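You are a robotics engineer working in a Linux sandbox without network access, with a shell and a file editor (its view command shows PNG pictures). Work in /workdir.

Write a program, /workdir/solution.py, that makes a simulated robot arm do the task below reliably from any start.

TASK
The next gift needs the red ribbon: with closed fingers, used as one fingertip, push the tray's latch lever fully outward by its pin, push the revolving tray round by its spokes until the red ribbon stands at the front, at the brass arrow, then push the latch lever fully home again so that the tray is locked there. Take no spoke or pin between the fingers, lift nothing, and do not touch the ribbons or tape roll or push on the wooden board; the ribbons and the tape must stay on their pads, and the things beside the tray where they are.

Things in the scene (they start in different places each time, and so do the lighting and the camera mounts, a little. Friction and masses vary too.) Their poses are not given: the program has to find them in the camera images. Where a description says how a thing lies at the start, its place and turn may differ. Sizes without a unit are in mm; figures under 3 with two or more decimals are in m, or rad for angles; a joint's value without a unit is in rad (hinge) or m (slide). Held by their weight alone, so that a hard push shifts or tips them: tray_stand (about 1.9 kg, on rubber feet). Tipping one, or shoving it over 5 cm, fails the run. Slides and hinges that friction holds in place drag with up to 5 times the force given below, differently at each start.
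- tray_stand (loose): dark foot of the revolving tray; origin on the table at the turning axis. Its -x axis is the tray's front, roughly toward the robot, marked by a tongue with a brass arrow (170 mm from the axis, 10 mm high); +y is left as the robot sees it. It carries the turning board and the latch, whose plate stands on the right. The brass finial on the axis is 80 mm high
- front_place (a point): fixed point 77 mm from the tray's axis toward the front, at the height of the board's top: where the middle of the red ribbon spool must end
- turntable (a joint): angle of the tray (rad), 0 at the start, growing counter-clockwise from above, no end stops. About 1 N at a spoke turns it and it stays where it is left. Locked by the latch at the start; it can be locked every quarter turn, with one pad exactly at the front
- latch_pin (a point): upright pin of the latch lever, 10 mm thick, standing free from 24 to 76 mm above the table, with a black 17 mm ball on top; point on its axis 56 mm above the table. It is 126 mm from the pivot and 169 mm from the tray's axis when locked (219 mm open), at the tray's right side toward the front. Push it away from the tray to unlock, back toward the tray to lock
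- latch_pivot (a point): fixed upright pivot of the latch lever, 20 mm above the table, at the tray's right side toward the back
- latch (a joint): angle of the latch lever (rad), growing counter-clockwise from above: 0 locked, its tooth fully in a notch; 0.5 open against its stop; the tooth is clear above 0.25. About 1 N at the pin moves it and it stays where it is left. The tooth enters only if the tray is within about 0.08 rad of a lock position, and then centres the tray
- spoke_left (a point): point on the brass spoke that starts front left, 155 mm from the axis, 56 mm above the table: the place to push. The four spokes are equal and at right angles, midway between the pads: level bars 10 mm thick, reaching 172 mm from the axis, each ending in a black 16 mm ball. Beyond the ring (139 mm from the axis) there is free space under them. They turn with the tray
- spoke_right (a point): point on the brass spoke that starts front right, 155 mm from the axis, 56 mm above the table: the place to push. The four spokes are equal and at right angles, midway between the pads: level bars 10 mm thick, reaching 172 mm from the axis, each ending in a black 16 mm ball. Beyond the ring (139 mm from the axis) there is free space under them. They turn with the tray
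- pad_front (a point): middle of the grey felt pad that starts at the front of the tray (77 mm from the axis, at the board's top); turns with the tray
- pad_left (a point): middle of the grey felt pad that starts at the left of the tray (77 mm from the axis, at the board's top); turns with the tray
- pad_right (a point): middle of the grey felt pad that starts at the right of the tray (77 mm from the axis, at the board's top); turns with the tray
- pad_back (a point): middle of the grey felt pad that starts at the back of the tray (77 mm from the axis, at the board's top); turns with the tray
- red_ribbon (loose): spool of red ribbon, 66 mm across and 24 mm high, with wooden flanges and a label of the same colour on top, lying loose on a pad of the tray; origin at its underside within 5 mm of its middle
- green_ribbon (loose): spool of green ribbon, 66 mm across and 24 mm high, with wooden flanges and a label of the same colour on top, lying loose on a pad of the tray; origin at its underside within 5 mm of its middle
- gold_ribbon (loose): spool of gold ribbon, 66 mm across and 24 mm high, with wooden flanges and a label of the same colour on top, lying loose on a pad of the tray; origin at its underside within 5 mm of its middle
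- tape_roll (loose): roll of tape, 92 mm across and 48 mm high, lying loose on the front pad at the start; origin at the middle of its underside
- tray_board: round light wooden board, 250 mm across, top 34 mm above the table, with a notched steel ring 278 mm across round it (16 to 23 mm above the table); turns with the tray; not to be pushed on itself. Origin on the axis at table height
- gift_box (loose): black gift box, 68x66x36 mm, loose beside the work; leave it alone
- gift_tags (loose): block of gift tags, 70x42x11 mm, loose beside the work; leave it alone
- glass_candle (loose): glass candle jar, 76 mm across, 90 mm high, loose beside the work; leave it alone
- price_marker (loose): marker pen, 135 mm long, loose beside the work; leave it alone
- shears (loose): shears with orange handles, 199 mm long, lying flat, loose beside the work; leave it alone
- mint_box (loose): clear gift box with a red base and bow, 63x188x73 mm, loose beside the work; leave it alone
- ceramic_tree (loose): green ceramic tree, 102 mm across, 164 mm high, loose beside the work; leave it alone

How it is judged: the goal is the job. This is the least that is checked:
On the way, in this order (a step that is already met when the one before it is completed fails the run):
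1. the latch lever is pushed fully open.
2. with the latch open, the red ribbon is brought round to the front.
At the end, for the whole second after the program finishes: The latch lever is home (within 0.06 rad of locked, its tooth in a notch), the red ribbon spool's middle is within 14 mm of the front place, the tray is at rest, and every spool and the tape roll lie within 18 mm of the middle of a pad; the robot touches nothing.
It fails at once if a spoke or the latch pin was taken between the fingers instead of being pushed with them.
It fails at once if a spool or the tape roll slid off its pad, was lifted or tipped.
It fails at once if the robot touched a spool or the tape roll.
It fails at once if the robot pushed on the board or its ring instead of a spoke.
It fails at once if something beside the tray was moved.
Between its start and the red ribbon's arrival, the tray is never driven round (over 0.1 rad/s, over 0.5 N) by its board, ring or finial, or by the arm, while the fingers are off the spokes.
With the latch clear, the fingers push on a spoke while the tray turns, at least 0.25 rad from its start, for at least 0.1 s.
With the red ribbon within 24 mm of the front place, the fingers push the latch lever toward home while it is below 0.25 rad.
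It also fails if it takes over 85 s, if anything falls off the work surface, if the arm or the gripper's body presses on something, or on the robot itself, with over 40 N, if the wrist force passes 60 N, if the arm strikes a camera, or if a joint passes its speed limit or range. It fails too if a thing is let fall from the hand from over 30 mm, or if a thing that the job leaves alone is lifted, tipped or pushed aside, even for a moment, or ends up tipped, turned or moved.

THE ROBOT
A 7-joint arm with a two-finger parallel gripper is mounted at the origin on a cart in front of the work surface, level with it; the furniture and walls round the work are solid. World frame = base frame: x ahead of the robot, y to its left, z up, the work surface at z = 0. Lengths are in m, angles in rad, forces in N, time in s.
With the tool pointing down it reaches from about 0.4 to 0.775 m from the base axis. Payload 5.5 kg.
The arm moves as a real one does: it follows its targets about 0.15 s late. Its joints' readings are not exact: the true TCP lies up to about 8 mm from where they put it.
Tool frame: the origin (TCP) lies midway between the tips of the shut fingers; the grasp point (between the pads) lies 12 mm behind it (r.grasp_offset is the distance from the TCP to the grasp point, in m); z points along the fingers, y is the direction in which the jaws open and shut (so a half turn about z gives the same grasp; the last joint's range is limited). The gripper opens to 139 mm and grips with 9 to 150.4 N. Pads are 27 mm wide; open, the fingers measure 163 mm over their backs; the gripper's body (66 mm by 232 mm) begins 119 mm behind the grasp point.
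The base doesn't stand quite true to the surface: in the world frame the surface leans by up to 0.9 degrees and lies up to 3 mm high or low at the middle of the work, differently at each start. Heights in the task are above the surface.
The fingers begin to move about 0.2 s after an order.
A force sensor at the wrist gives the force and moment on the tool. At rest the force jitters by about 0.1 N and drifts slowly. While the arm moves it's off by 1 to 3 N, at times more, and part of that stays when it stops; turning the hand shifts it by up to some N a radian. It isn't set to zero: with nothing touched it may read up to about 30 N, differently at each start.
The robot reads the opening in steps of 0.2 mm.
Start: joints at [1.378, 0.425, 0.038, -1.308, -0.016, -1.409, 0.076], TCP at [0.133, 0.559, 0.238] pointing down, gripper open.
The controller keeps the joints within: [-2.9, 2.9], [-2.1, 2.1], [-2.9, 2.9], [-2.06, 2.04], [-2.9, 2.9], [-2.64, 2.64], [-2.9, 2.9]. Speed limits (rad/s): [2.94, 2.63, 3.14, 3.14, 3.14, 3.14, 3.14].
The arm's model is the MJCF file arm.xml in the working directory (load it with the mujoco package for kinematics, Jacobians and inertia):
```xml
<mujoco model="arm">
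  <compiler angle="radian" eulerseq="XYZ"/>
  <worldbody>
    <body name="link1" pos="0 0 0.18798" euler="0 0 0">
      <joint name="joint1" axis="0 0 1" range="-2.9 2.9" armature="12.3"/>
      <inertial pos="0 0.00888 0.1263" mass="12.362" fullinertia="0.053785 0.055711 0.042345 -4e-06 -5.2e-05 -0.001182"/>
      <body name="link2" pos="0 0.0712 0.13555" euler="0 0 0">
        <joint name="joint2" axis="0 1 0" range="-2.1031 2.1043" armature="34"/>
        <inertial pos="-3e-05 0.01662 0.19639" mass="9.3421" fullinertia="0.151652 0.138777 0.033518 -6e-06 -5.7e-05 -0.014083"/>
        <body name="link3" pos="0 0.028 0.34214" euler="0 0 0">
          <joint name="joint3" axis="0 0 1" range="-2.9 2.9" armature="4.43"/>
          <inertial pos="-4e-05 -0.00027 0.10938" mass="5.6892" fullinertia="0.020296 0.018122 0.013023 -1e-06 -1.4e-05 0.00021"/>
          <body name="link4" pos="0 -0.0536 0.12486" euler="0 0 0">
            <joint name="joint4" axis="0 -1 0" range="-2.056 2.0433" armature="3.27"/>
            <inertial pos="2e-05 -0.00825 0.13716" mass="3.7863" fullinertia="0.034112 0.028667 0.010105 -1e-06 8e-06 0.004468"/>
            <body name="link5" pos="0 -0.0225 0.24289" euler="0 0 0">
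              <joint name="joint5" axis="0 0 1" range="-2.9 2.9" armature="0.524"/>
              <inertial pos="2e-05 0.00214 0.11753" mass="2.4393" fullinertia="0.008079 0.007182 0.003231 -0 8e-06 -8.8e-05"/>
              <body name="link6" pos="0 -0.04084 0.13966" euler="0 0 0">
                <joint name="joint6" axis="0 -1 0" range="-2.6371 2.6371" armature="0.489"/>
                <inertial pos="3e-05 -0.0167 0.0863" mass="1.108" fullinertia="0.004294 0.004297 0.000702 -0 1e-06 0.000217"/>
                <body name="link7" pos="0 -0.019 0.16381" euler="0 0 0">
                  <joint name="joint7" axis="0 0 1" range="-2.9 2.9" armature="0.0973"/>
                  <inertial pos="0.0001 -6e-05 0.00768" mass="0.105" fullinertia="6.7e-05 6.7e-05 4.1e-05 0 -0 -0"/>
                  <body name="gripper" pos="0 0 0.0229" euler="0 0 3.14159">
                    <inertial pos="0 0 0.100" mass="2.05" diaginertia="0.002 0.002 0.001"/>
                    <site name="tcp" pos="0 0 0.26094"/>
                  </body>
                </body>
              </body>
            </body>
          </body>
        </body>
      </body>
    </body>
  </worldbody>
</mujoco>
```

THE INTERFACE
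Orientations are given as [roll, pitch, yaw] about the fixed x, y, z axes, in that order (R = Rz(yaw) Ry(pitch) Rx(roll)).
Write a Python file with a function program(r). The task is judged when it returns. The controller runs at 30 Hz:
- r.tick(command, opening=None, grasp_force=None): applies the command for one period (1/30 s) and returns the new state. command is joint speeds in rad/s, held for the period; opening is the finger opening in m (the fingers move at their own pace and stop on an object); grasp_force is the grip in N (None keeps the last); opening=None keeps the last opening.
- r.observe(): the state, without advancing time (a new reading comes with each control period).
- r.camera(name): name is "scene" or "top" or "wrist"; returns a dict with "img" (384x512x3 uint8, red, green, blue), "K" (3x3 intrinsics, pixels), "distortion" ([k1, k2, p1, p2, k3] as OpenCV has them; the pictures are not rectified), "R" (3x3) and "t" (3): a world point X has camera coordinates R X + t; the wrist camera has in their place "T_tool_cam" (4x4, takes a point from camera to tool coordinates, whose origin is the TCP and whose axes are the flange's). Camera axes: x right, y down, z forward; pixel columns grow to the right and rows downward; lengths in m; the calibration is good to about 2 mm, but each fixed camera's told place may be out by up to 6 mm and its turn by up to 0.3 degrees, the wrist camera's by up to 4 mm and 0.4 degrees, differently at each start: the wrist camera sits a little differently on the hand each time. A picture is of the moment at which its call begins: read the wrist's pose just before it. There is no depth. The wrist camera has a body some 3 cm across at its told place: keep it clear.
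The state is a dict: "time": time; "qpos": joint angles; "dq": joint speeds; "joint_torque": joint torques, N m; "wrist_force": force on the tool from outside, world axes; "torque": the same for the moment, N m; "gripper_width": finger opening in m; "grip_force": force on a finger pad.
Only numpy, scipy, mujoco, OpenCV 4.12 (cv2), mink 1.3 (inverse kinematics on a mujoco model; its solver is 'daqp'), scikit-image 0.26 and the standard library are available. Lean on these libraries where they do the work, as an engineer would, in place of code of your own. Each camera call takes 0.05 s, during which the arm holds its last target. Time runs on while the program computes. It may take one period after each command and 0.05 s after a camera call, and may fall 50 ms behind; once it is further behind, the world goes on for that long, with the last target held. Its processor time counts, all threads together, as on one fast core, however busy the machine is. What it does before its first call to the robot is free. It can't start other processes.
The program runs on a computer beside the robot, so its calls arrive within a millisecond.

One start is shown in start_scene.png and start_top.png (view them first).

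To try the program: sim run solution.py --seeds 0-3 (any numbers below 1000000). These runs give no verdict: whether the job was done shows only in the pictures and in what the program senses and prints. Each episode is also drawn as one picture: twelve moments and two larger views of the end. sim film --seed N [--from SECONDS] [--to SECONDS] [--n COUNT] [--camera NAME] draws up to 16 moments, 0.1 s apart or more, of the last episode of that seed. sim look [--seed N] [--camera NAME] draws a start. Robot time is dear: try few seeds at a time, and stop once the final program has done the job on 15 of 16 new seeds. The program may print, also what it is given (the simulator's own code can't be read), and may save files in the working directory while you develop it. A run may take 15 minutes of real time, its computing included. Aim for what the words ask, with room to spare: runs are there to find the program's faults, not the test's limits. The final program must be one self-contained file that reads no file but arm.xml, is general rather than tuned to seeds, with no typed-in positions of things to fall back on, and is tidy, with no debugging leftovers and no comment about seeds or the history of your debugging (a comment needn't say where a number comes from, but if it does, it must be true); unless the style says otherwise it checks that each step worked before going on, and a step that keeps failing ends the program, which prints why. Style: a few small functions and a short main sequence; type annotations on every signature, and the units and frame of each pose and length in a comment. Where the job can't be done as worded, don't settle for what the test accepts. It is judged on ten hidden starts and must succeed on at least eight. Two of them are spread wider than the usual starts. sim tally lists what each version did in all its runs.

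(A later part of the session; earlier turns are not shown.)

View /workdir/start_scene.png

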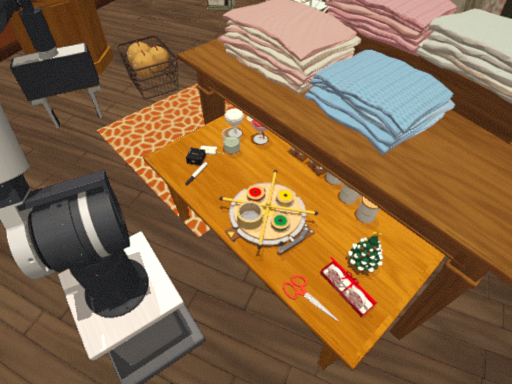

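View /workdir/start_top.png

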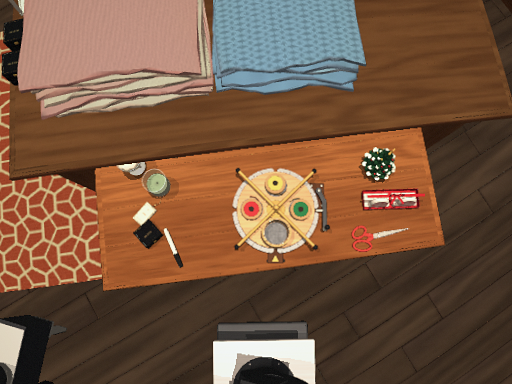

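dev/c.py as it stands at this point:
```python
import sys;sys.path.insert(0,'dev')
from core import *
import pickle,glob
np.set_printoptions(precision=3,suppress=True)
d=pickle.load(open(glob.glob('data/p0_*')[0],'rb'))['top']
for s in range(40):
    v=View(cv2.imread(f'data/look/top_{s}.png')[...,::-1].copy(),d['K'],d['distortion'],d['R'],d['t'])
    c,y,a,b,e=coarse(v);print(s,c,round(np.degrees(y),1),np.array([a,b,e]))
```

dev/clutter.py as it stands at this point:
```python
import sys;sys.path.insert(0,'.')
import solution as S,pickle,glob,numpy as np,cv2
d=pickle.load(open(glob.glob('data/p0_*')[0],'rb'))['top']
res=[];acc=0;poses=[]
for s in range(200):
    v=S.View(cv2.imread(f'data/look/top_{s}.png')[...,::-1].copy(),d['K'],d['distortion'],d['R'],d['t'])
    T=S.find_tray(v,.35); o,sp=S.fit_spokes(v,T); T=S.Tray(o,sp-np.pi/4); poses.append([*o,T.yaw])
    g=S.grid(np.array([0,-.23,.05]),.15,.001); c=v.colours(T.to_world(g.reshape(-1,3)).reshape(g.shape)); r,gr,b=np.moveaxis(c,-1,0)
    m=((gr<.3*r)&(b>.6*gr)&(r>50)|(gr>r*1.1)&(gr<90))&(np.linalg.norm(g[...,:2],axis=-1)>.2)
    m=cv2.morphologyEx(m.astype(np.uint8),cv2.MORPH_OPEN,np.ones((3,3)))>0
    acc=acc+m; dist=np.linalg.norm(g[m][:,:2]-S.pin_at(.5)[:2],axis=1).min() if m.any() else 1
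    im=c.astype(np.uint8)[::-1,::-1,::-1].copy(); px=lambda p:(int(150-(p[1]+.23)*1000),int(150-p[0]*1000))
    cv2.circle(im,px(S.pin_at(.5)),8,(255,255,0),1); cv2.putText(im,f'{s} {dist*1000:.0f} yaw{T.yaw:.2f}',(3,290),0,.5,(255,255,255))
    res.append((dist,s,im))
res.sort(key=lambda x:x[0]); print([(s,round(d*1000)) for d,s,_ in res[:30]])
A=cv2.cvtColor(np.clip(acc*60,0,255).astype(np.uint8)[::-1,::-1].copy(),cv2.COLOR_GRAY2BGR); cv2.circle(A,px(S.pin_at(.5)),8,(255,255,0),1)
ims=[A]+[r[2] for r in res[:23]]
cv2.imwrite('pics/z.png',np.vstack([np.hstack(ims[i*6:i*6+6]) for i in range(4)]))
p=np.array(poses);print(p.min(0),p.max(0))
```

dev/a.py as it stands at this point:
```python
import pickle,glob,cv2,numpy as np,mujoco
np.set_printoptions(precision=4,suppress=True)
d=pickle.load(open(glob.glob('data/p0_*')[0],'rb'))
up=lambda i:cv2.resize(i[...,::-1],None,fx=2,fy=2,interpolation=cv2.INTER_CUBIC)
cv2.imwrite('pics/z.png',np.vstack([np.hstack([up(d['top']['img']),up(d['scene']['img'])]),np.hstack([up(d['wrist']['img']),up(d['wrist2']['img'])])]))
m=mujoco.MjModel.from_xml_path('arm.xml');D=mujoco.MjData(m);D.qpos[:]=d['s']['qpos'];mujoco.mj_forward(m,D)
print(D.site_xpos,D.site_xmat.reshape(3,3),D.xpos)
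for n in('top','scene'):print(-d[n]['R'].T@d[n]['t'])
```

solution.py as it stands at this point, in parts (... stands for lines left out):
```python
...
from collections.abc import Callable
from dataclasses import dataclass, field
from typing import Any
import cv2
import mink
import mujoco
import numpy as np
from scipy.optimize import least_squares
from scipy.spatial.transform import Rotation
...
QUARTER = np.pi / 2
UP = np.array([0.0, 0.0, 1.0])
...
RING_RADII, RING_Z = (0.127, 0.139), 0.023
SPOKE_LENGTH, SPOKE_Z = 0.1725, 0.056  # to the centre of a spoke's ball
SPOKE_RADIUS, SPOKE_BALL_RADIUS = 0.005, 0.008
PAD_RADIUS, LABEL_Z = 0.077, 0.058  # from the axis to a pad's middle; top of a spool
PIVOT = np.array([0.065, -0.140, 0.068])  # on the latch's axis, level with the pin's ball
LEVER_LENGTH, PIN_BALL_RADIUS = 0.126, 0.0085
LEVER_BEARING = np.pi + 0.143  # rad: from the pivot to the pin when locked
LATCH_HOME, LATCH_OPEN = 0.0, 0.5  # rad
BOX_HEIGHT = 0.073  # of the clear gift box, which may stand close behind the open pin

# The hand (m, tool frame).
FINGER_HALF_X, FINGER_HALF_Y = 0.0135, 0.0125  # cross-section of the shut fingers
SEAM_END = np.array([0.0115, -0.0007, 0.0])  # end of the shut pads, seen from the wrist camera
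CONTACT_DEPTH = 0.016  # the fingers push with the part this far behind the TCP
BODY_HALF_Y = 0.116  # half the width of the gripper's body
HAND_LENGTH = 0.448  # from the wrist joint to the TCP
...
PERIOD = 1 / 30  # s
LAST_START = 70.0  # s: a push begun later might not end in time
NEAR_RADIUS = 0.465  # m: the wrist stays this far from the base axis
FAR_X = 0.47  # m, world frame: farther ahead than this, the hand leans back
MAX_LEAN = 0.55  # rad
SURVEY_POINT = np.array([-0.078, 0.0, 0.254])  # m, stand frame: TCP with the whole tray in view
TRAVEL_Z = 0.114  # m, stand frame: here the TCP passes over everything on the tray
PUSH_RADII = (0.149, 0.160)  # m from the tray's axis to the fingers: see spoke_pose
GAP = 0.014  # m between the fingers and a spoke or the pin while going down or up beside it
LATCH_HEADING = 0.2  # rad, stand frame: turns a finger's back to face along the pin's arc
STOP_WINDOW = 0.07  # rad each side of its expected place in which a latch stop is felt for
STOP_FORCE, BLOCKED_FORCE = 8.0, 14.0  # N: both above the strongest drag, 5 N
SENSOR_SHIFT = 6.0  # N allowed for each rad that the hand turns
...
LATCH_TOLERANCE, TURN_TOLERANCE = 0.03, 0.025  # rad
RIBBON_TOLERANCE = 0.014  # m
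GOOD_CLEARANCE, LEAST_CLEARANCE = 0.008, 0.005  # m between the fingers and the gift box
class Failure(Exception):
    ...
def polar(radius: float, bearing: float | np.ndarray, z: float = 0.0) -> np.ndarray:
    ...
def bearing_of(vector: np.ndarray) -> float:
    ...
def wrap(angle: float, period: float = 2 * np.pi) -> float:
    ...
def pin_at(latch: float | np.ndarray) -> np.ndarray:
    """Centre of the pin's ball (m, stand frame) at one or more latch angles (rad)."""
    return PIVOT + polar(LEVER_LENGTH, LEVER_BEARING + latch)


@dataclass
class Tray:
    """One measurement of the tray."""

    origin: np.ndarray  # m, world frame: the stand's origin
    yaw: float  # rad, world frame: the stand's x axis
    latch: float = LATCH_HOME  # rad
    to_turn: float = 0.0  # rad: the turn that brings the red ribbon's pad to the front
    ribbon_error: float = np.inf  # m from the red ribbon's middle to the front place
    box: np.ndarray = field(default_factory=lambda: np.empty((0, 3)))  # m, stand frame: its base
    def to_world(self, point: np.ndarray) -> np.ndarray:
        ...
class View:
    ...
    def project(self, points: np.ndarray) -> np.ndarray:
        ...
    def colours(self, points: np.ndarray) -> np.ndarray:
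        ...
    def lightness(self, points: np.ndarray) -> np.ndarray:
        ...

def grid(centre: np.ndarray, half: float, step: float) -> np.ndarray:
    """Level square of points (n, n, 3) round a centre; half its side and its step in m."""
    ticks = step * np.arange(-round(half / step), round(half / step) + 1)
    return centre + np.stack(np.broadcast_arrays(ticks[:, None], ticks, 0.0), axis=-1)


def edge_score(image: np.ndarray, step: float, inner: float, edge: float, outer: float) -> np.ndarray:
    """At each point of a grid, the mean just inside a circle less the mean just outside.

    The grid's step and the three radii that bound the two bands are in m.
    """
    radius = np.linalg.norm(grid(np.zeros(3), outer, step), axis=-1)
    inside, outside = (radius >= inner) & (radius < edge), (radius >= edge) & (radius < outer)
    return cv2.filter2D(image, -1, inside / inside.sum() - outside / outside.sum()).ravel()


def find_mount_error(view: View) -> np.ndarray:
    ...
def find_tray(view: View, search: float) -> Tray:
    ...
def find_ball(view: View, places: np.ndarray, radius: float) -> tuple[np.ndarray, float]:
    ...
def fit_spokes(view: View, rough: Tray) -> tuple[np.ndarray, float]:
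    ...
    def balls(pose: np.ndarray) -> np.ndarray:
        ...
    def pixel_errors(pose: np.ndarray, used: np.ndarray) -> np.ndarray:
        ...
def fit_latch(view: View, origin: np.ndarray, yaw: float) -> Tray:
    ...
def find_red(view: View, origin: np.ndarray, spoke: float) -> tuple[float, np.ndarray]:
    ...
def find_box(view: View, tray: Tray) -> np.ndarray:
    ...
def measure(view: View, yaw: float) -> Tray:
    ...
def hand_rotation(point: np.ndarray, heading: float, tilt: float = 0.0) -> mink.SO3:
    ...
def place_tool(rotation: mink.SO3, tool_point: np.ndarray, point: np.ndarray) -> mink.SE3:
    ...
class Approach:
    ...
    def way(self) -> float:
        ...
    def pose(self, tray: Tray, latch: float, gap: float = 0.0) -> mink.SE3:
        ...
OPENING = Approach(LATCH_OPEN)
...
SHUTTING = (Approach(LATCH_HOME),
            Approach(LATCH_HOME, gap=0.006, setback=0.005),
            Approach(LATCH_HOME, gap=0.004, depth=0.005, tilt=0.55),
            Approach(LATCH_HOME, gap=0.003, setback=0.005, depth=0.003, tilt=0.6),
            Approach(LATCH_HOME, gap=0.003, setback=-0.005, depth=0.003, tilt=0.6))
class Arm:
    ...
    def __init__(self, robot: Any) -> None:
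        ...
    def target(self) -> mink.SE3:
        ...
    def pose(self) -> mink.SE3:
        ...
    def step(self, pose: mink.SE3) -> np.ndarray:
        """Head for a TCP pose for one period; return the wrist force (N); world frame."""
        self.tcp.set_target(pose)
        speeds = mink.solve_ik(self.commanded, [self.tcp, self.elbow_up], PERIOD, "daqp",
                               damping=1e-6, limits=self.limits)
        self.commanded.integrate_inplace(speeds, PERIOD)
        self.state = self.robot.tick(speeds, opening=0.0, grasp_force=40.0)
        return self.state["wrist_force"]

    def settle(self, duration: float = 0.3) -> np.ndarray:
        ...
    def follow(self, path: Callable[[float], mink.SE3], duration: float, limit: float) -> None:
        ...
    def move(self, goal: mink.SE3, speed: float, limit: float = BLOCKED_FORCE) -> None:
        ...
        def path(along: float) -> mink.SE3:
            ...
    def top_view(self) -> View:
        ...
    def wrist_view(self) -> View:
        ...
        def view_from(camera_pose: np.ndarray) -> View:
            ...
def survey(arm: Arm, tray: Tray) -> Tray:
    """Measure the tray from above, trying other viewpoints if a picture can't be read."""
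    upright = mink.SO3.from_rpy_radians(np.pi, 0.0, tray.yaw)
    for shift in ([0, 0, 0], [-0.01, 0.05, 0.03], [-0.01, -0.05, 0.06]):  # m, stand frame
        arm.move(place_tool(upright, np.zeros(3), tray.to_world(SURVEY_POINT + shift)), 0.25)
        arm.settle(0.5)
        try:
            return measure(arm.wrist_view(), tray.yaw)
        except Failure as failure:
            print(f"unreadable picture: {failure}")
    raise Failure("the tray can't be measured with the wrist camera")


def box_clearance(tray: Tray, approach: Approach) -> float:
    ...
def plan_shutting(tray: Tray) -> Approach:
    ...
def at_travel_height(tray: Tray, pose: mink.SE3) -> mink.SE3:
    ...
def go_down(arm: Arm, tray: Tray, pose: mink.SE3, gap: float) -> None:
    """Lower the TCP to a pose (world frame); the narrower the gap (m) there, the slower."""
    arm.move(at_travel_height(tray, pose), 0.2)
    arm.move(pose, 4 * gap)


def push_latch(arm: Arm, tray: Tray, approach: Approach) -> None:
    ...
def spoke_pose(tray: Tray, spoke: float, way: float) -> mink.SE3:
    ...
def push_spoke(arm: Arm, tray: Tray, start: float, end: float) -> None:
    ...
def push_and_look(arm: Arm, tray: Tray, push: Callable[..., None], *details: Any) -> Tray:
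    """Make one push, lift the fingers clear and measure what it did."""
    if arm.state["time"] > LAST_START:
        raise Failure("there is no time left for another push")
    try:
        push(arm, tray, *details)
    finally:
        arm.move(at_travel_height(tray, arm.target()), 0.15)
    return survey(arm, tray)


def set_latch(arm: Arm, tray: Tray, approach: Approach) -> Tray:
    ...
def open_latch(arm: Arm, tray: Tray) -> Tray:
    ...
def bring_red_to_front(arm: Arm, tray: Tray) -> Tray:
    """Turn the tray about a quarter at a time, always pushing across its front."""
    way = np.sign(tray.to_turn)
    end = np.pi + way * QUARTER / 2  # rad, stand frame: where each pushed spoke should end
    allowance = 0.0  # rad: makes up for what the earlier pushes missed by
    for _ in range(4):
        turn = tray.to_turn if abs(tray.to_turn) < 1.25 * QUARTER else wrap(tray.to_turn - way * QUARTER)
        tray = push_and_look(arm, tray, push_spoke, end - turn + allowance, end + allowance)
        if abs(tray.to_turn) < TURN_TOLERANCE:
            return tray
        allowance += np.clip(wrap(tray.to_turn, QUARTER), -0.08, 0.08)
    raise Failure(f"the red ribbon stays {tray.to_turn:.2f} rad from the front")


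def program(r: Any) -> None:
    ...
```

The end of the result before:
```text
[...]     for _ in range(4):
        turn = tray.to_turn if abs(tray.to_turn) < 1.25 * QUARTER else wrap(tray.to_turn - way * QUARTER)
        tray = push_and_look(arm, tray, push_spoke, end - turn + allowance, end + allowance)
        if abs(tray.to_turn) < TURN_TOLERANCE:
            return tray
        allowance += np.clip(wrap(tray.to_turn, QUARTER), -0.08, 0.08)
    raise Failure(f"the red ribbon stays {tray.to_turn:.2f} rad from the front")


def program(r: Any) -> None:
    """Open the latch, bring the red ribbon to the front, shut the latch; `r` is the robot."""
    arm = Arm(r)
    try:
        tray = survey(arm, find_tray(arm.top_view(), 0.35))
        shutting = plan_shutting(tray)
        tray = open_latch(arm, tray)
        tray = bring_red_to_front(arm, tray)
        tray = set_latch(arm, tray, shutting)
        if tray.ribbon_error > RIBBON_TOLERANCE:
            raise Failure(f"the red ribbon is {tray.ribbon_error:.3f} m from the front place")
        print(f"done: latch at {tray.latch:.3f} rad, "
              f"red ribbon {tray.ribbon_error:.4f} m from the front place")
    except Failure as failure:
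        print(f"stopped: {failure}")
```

```bash
cd /workdir; cat > dev/left.py <<'E'
import sys;sys.path.insert(0,'.')
import solution as S,pickle,glob,numpy as np,cv2
d=pickle.load(open(glob.glob('data/p0_*')[0],'rb'))['top']
res=[]
for s in range(200):
    v=S.View(cv2.imread(f'data/look/top_{s}.png')[...,::-1].copy(),d['K'],d['distortion'],d['R'],d['t'])
    T=S.find_tray(v,.35); o,sp=S.fit_spokes(v,T); T=S.Tray(o,sp-np.pi/4)
    g=S.grid(np.array([-.03,.16,.036]),.17,.00115); c=v.colours(T.to_world(g.reshape(-1,3)).reshape(g.shape)); r,gr,b=np.moveaxis(c,-1,0)
    m=(c.max(-1)<62)&(r<1.6*b+8)|((gr>r*.98)&(gr>b*1.08))
    m=(cv2.morphologyEx(m.astype(np.uint8),cv2.MORPH_OPEN,np.ones((21,21)))>0)&(np.linalg.norm(g[...,:2],axis=-1)>.14)&(T.to_world(g.reshape(-1,3))[:,0].reshape(m.shape)>.41-.11*T.to_world(g.reshape(-1,3))[:,1].reshape(m.shape))
    arc=S.polar(.158,np.radians(np.arange(120,180,3)))
    dist=np.linalg.norm(g[m][:,None,:2]-arc[:,:2],axis=-1).min() if m.any() else 1
    im=c.astype(np.uint8)[::-1,::-1,::-1].copy(); px=lambda p:(int(148-(p[1]-.16)/.00115),int(148-(p[0]+.03)/.00115))
    cv2.circle(im,px(arc[0]),17,(255,255,0),1); cv2.putText(im,f'{s} {dist*1000:.0f}',(3,290),0,.5,(255,255,255)); res.append((dist,-o[1],im))
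a=sorted(res,key=lambda x:x[0])[:12]+sorted(res,key=lambda x:x[1])[:6]
cv2.imwrite('pics/z.png',np.vstack([np.hstack([r[2] for r in a[i*6:i*6+6]]) for i in range(3)]))
E
python dev/left.py
```

View /workdir/pics/z.png

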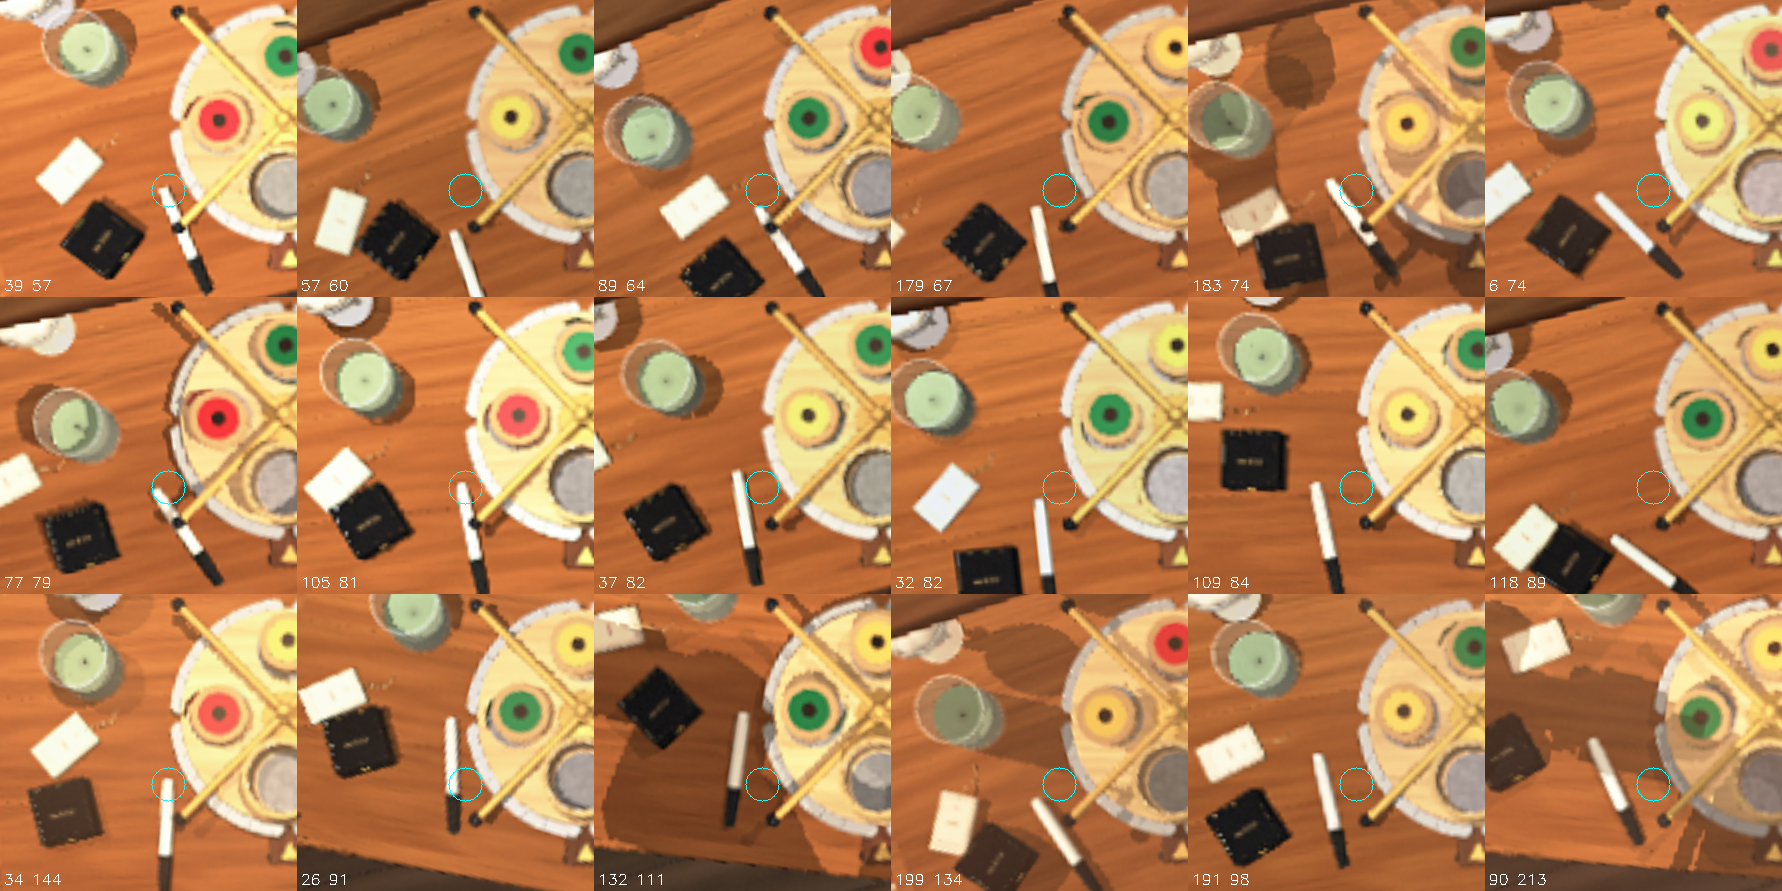

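```bash
cd /workdir; python - <<'E'
s=open('solution.py').read()
def rep(a,b):
    global s
    assert s.count(a)==1,(a,s.count(a)); s=s.replace(a,b)
rep("BOX_HEIGHT = 0.073  # of the clear gift box, which may stand close behind the open pin\n","\nBOX_HEIGHT = 0.073  # m: the mint box, which may stand close behind the open latch pin\n")
s=s.replace("clear gift box","mint box").replace("gift box","mint box")
rep("[-0.01, 0.05, 0.03], [-0.01, -0.05, 0.06]","[-0.02, 0.05, 0.04], [-0.03, -0.05, 0.07]")
rep('''        turn = tray.to_turn if abs(tray.to_turn) < 1.25 * QUARTER else wrap(tray.to_turn - way * QUARTER)
''','''        turn = tray.to_turn
        if abs(turn) > 1.5 * QUARTER:
            turn = wrap(turn - way * QUARTER)
''')
rep('''def edge_score(image: np.ndarray, step: float, inner: float, edge: float, outer: float) -> np.ndarray:''','''def edge_score(image: np.ndarray, step: float,
               inner: float, edge: float, outer: float) -> np.ndarray:''')
rep("# m, stand frame: its base","# see find_box")
rep("    arm.move(pose, 4 * gap)","    arm.move(pose, gap / 0.25)")
rep("the narrower the gap (m) there, the slower.","the narrower its gap (m), the slower.")
rep("from the base axis\nFAR_X","from the base axis, or farther\nFAR_X")
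rep('''"""Head for a TCP pose for one period; return the wrist force (N); world frame."""''','''"""Head for a TCP pose for one period and return the wrist force (N), in the world frame."""''')
rep('''    """Make one push, lift the fingers clear and measure what it did."""''','''    """Call push(arm, tray, *details), lift the fingers clear and measure what it did."""''')
open('solution.py','w').write(s)
E
awk 'length>100{print FILENAME": "FNR}' solution.py; python -m pyflakes solution.py 2>/dev/null; cat > dev/moved.py <<'E'
import sys;sys.path.insert(0,'.')
import solution as S,pickle,glob,numpy as np,cv2
rows=[]
for f in sys.argv[1:]:
    D=pickle.load(open(f,'rb')); ms=[m for m in D['marks'] if m[0]=='m']; ims=[]
    for k in(0,-1):
        t=S.Tray(**ms[k][2]); v=S.View(**D['views'][1 if k==0 else -1])
        g=S.grid(np.array([0,0,.058]),.135,.0007); r=S.Tray(t.origin,t.yaw-t.to_turn); a=v.colours(r.to_world(g.reshape(-1,3)).reshape(g.shape))
        g=S.grid(np.array([0,-.26,0.]),.135,.0007); b=v.colours(t.to_world(g.reshape(-1,3)).reshape(g.shape)); ims.append(np.hstack([a,b])[::-1,:,::-1])
    rows.append(np.hstack([(ims[0]+ims[1])/2,np.abs(ims[0]-ims[1])*2]).clip(0,255).astype(np.uint8))
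cv2.imwrite('pics/z.png',np.vstack(rows))
E
python dev/moved.py data/r_*
```

View /workdir/pics/z.png

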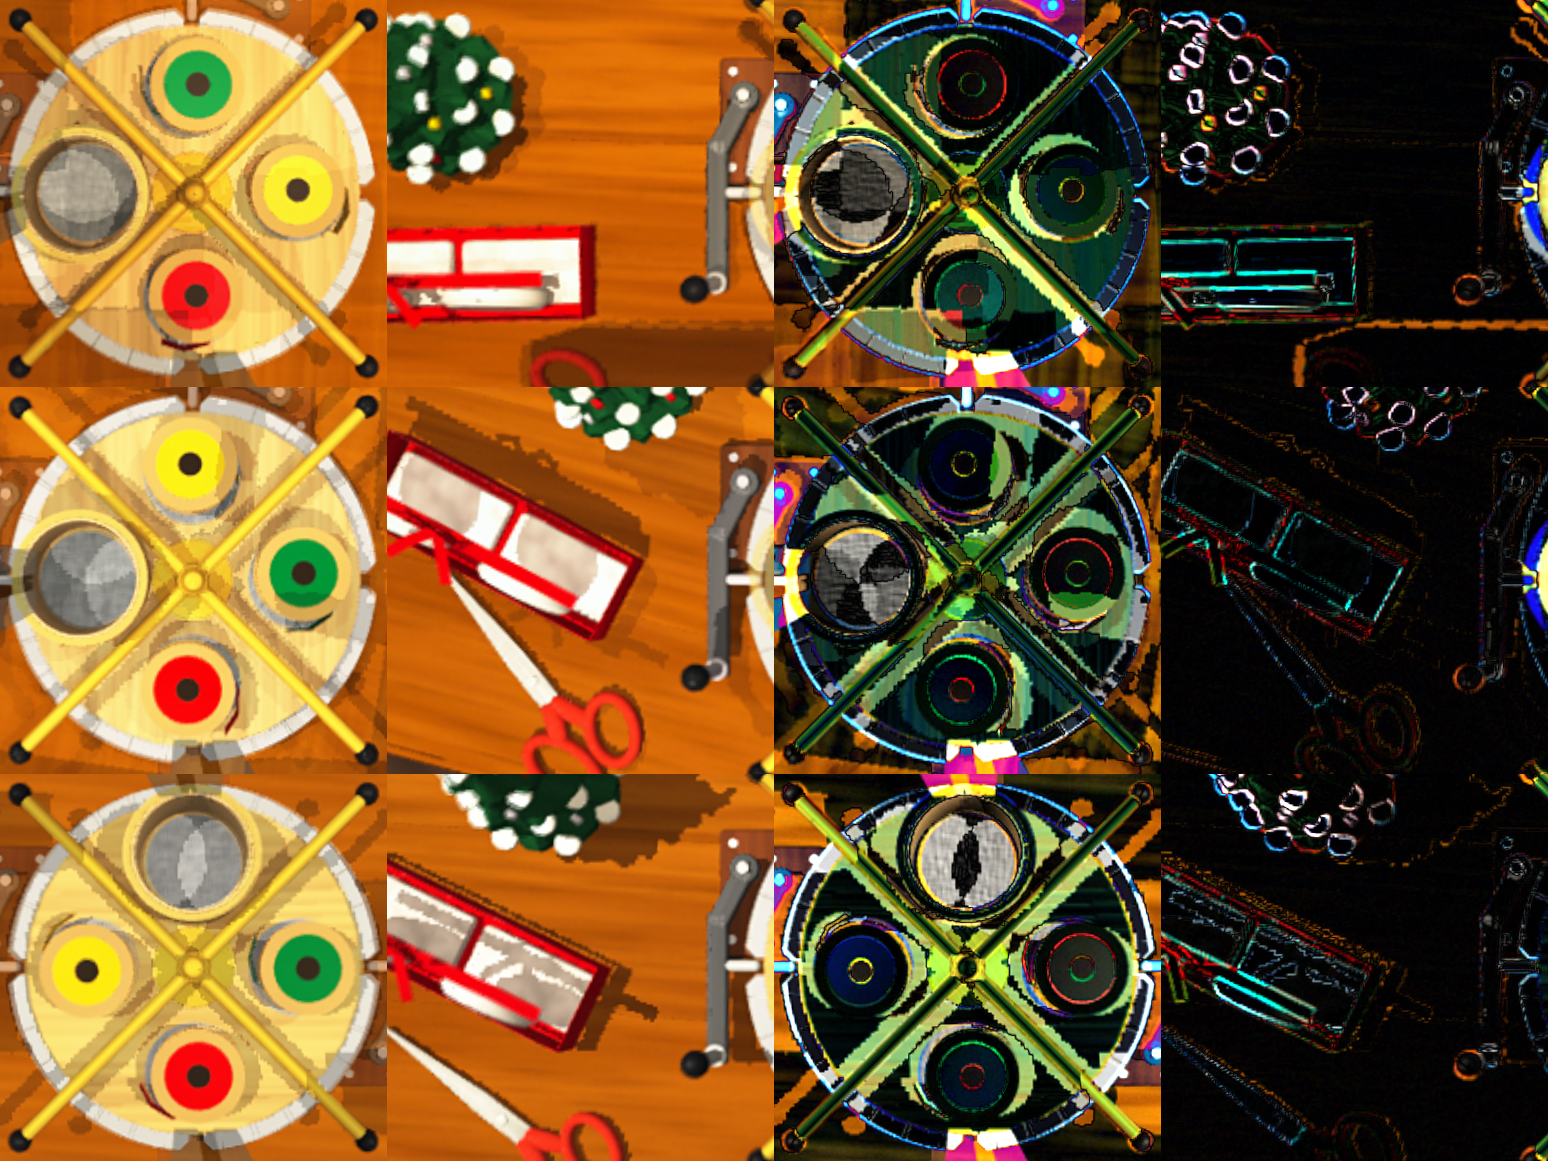

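```bash
cd /workdir; sim run solution.py --seeds 5000-5007 | grep -v drawn
```

```text
seed 5000: ran (51.85 s, 0.05 s of it while the program computed)
  peaks (forces smoothed over 0.04 s; joint_speed as a share of its limit): {'wrist_N': 12.01, 'joint_speed': 0.21}
  printed:
    done: latch at -0.001 rad, red ribbon 0.0046 m from the front place
seed 5001: ran (51.55 s, 0.05 s of it while the program computed)
  peaks (forces smoothed over 0.04 s; joint_speed as a share of its limit): {'wrist_N': 12.53, 'joint_speed': 0.23}
  printed:
    done: latch at 0.003 rad, red ribbon 0.0051 m from the front place
seed 5002: ran (40.02 s, 0.1 s of it while the program computed)
  peaks (forces smoothed over 0.04 s; joint_speed as a share of its limit): {'wrist_N': 11.81, 'joint_speed': 0.27}
  printed:
    done: latch at -0.001 rad, red ribbon 0.0022 m from the front place
seed 5003: ran (39.87 s, 0.05 s of it while the program computed)
  peaks (forces smoothed over 0.04 s; joint_speed as a share of its limit): {'wrist_N': 12.53, 'joint_speed': 0.23}
  printed:
    done: latch at -0.002 rad, red ribbon 0.0014 m from the front place
seed 5004: ran (51.72 s, 0.18 s of it while the program computed)
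  peaks (forces smoothed over 0.04 s; joint_speed as a share of its limit): {'wrist_N': 11.39, 'joint_speed': 0.32}
  printed:
    done: latch at 0.002 rad, red ribbon 0.0030 m from the front place
seed 5005: ran (40.35 s, 0.1 s of it while the program computed)
  peaks (forces smoothed over 0.04 s; joint_speed as a share of its limit): {'wrist_N': 11.8, 'joint_speed': 0.29}
  printed:
    done: latch at 0.003 rad, red ribbon 0.0015 m from the front place
seed 5006: ran (39.93 s, 0.11 s of it while the program computed)
  peaks (forces smoothed over 0.04 s; joint_speed as a share of its limit): {'wrist_N': 12.33, 'joint_speed': 0.26}
  printed:
    done: latch at 0.001 rad, red ribbon 0.0039 m from the front place
seed 5007: ran (40.29 s, 0.21 s of it while the program computed)
  peaks (forces smoothed over 0.04 s; joint_speed as a share of its limit): {'wrist_N': 11.52, 'joint_speed': 0.29}
  printed:
    done: latch at -0.001 rad, red ribbon 0.0015 m from the front place
8 run
```

```bash
cd /workdir; sim run solution.py --seeds 5008-5015 | grep -v drawn; python - <<'E'
import cv2,glob,numpy as np
ims=[]
for s in range(5000,5016):
    im=cv2.imread(glob.glob(f'pics/film_*_{s}.png')[0])[675:965,90:570].copy(); cv2.putText(im,str(s),(4,280),0,.7,(255,255,255),2); ims.append(im)
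cv2.imwrite('pics/z.png',np.vstack([np.hstack(ims[i*4:i*4+4]) for i in range(4)]))
E
```

View /workdir/pics/z.png

```text
seed 5008: ran (39.9 s, 0.12 s of it while the program computed)
  peaks (forces smoothed over 0.04 s; joint_speed as a share of its limit): {'wrist_N': 12.29, 'joint_speed': 0.23}
  printed:
    done: latch at -0.001 rad, red ribbon 0.0048 m from the front place
seed 5009: ran (51.38 s, 0.12 s of it while the program computed)
  peaks (forces smoothed over 0.04 s; joint_speed as a share of its limit): {'wrist_N': 12.85, 'joint_speed': 0.22}
  printed:
    done: latch at 0.003 rad, red ribbon 0.0033 m from the front place
seed 5010: ran (47.77 s)
  peaks (forces smoothed over 0.04 s; joint_speed as a share of its limit): {'wrist_N': 11.39, 'joint_speed': 0.26}
  printed:
    done: latch at 0.002 rad, red ribbon 0.0046 m from the front place
seed 5011: ran (48.11 s, 0.11 s of it while the program computed)
  peaks (forces smoothed over 0.04 s; joint_speed as a share of its limit): {'wrist_N': 11.49, 'joint_speed': 0.23}
  printed:
    done: latch at -0.002 rad, red ribbon 0.0015 m from the front place
seed 5012: ran (39.98 s, 0.12 s of it while the program computed)
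  peaks (forces smoothed over 0.04 s; joint_speed as a share of its limit): {'wrist_N': 11.53, 'joint_speed': 0.22}
  printed:
    done: latch at 0.004 rad, red ribbon 0.0051 m from the front place
seed 5013: ran (39.9 s, 0.05 s of it while the program computed)
  peaks (forces smoothed over 0.04 s; joint_speed as a share of its limit): {'wrist_N': 11.18, 'joint_speed': 0.3}
  printed:
    done: latch at -0.003 rad, red ribbon 0.0051 m from the front place
seed 5014: ran (51.46 s, 0.16 s of it while the program computed)
  peaks (forces smoothed over 0.04 s; joint_speed as a share of its limit): {'wrist_N': 11.43, 'joint_speed': 0.29}
  printed:
    done: latch at -0.000 rad, red ribbon 0.0052 m from the front place
seed 5015: ran (47.85 s, 0.05 s of it while the program computed)
  peaks (forces smoothed over 0.04 s; joint_speed as a share of its limit): {'wrist_N': 11.69, 'joint_speed': 0.3}
  printed:
    done: latch at -0.003 rad, red ribbon 0.0057 m from the front place
8 run
```

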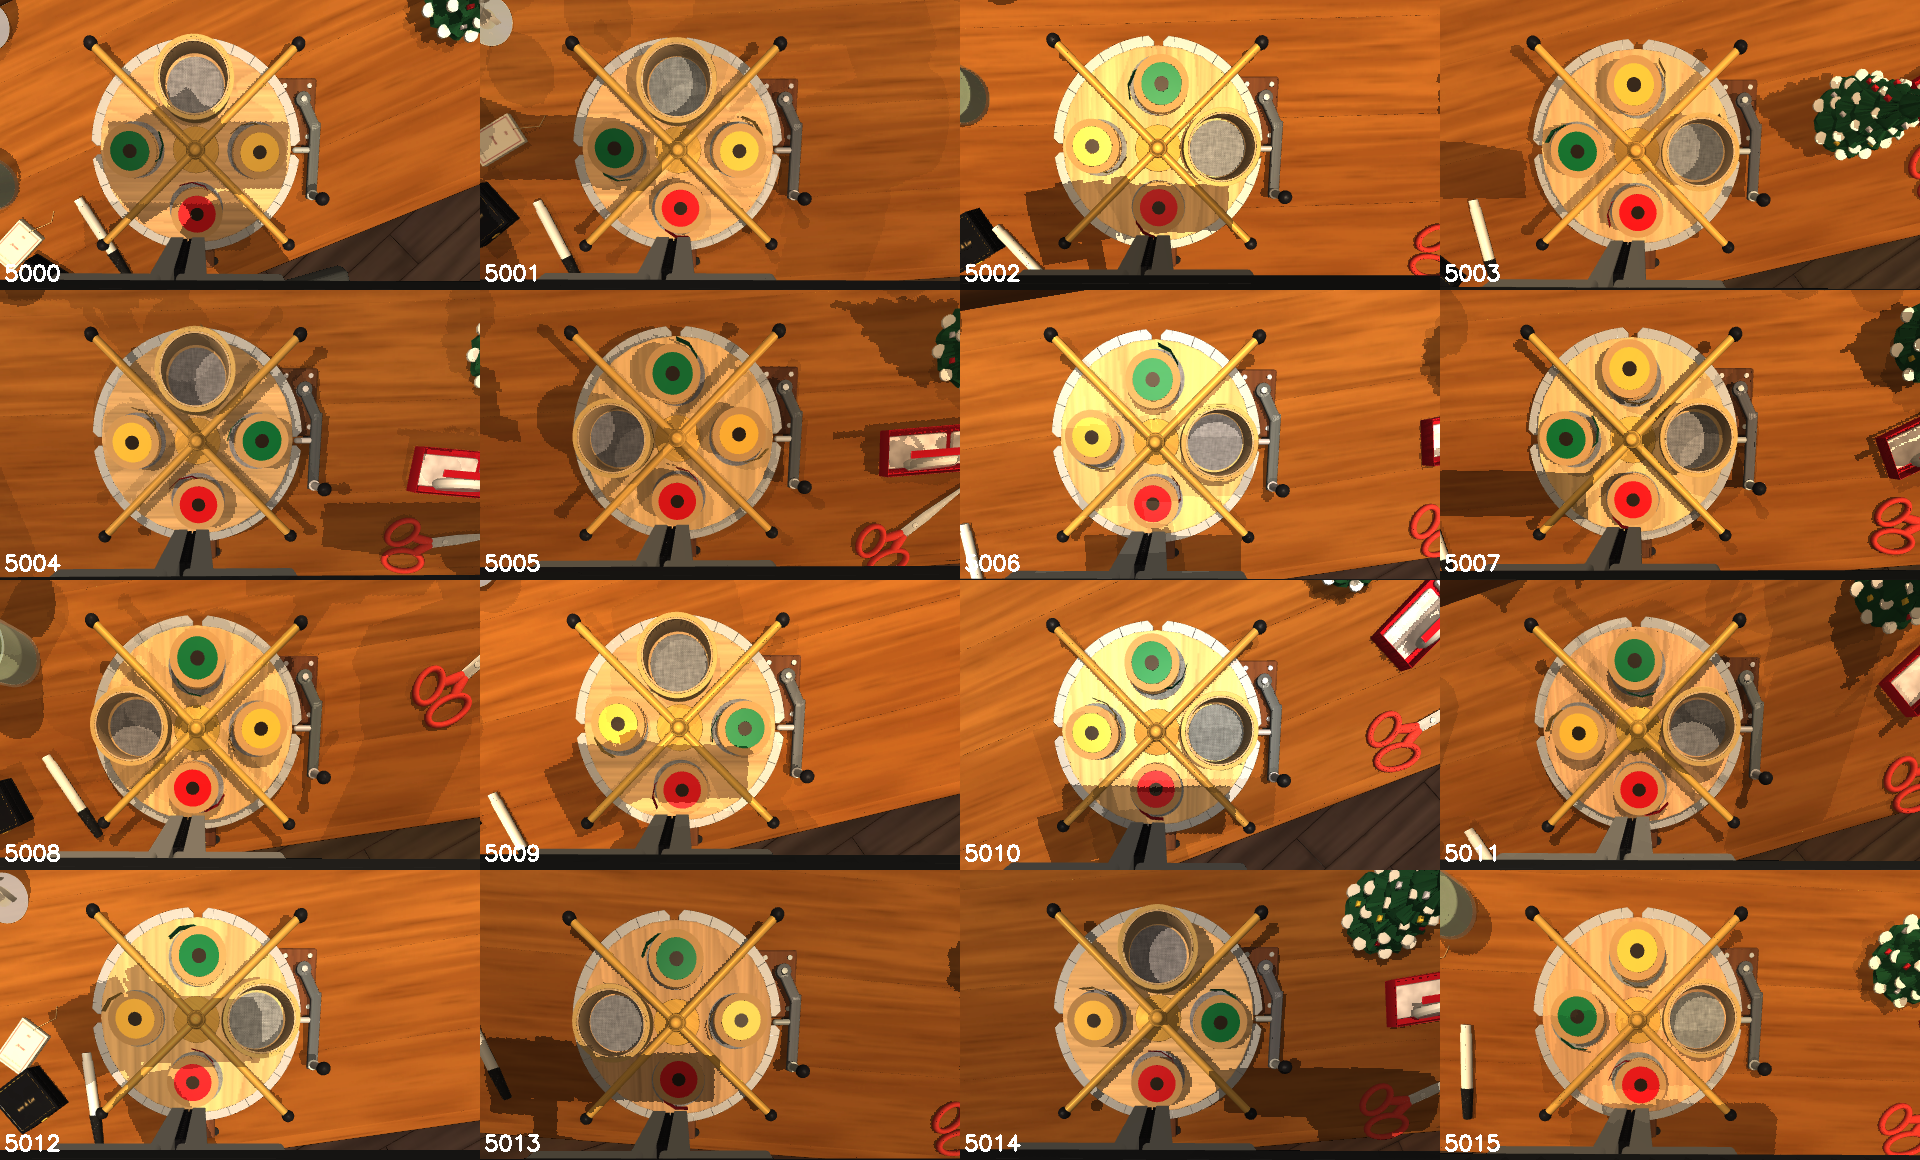

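```bash
cd /workdir; p=$(sim film --seed 5003 --from 0 --to 39.8 --n 2 --camera top | awk '{print $2}'); q=$(sim film --seed 5003 --from 28.5 --to 34 --n 8 --camera wrist | awk '{print $2}'); python - <<E
import cv2,numpy as np
a=cv2.imread("$p");b=cv2.imread("$q");print(a.shape,b.shape)
w=a.shape[1]//2 if a.shape[1]>1.9*a.shape[0] and a.shape[1]<3*a.shape[0] else int(a.shape[0]*4/3)
l,r=a[:,:w],a[:,w:2*w]; c=np.hstack([l,r,cv2.absdiff(l,r)*3]); c=cv2.resize(c,(1800,int(c.shape[0]*1800/c.shape[1]))); b=cv2.resize(b,(1800,int(b.shape[0]*1800/b.shape[1])))
cv2.imwrite('pics/z.png',np.vstack([c,b]))
E
sim tally | tail -20
```

View /workdir/pics/z.png

```text
(450, 1200, 3) (900, 1200, 3)
version 1, dev/probe0.py: 1 runs, on seeds 0; peak wrist force 0 N, highest fall 0 mm, largest shift of a thing to be left alone 0 mm
version 2, dev/probe1.py: 3 runs, on seeds 15,20,26; peak wrist force 1 N, highest fall 0 mm, largest shift of a thing to be left alone 0 mm
version 3, dev/logged.py: 2 runs, on seeds 0,2; peak wrist force 11 N, highest fall 0 mm, largest shift of a thing to be left alone 0 mm
version 4, dev/logged.py: 3 runs, on seeds 0,2,15; peak wrist force 12 N, highest fall 0 mm, largest shift of a thing to be left alone 0 mm
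version 5, dev/logged.py: 4 runs, on seeds 2,15,25-26; peak wrist force 76 N, highest fall 0 mm, largest shift of a thing to be left alone 0 mm
version 6, dev/logged.py: 5 runs, on seeds 25,30,120,162,197; peak wrist force 38 N, highest fall 0 mm, largest shift of a thing to be left alone 0 mm
version 7, dev/logged.py: 3 runs, on seeds 30,94,197; peak wrist force 12 N, highest fall 0 mm, largest shift of a thing to be left alone 0 mm
version 8, solution.py as it stands: 16 runs, on seeds 5000-5015; peak wrist force 13 N, highest fall 0 mm, largest shift of a thing to be left alone 0 mm
```

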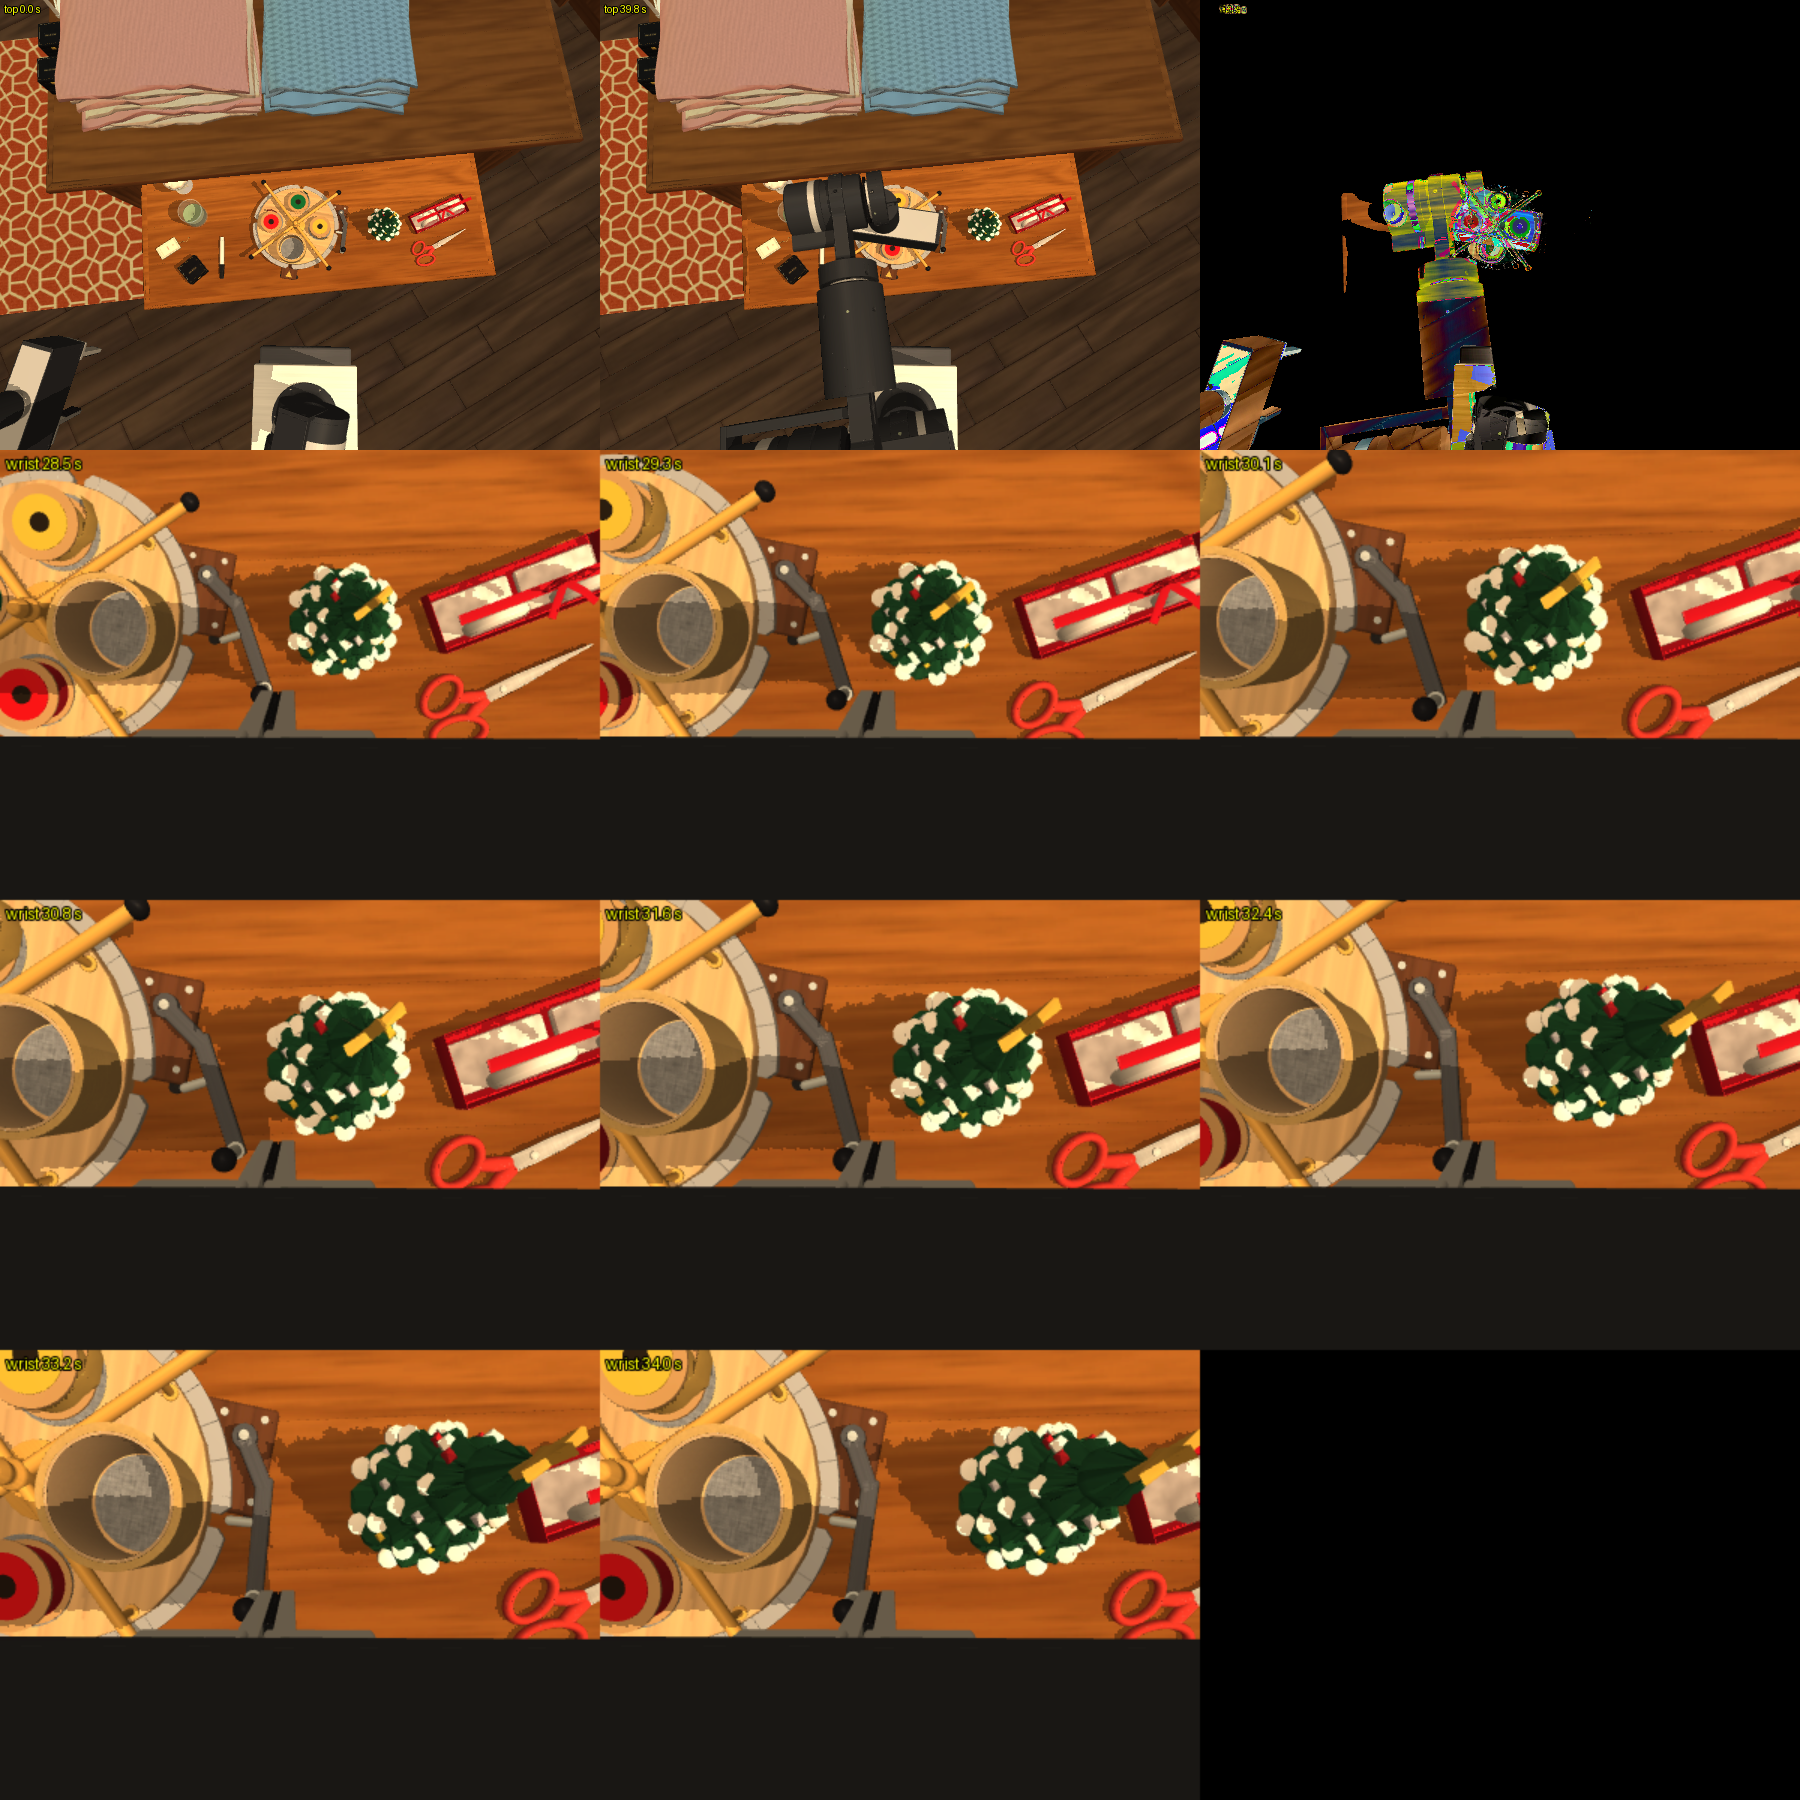

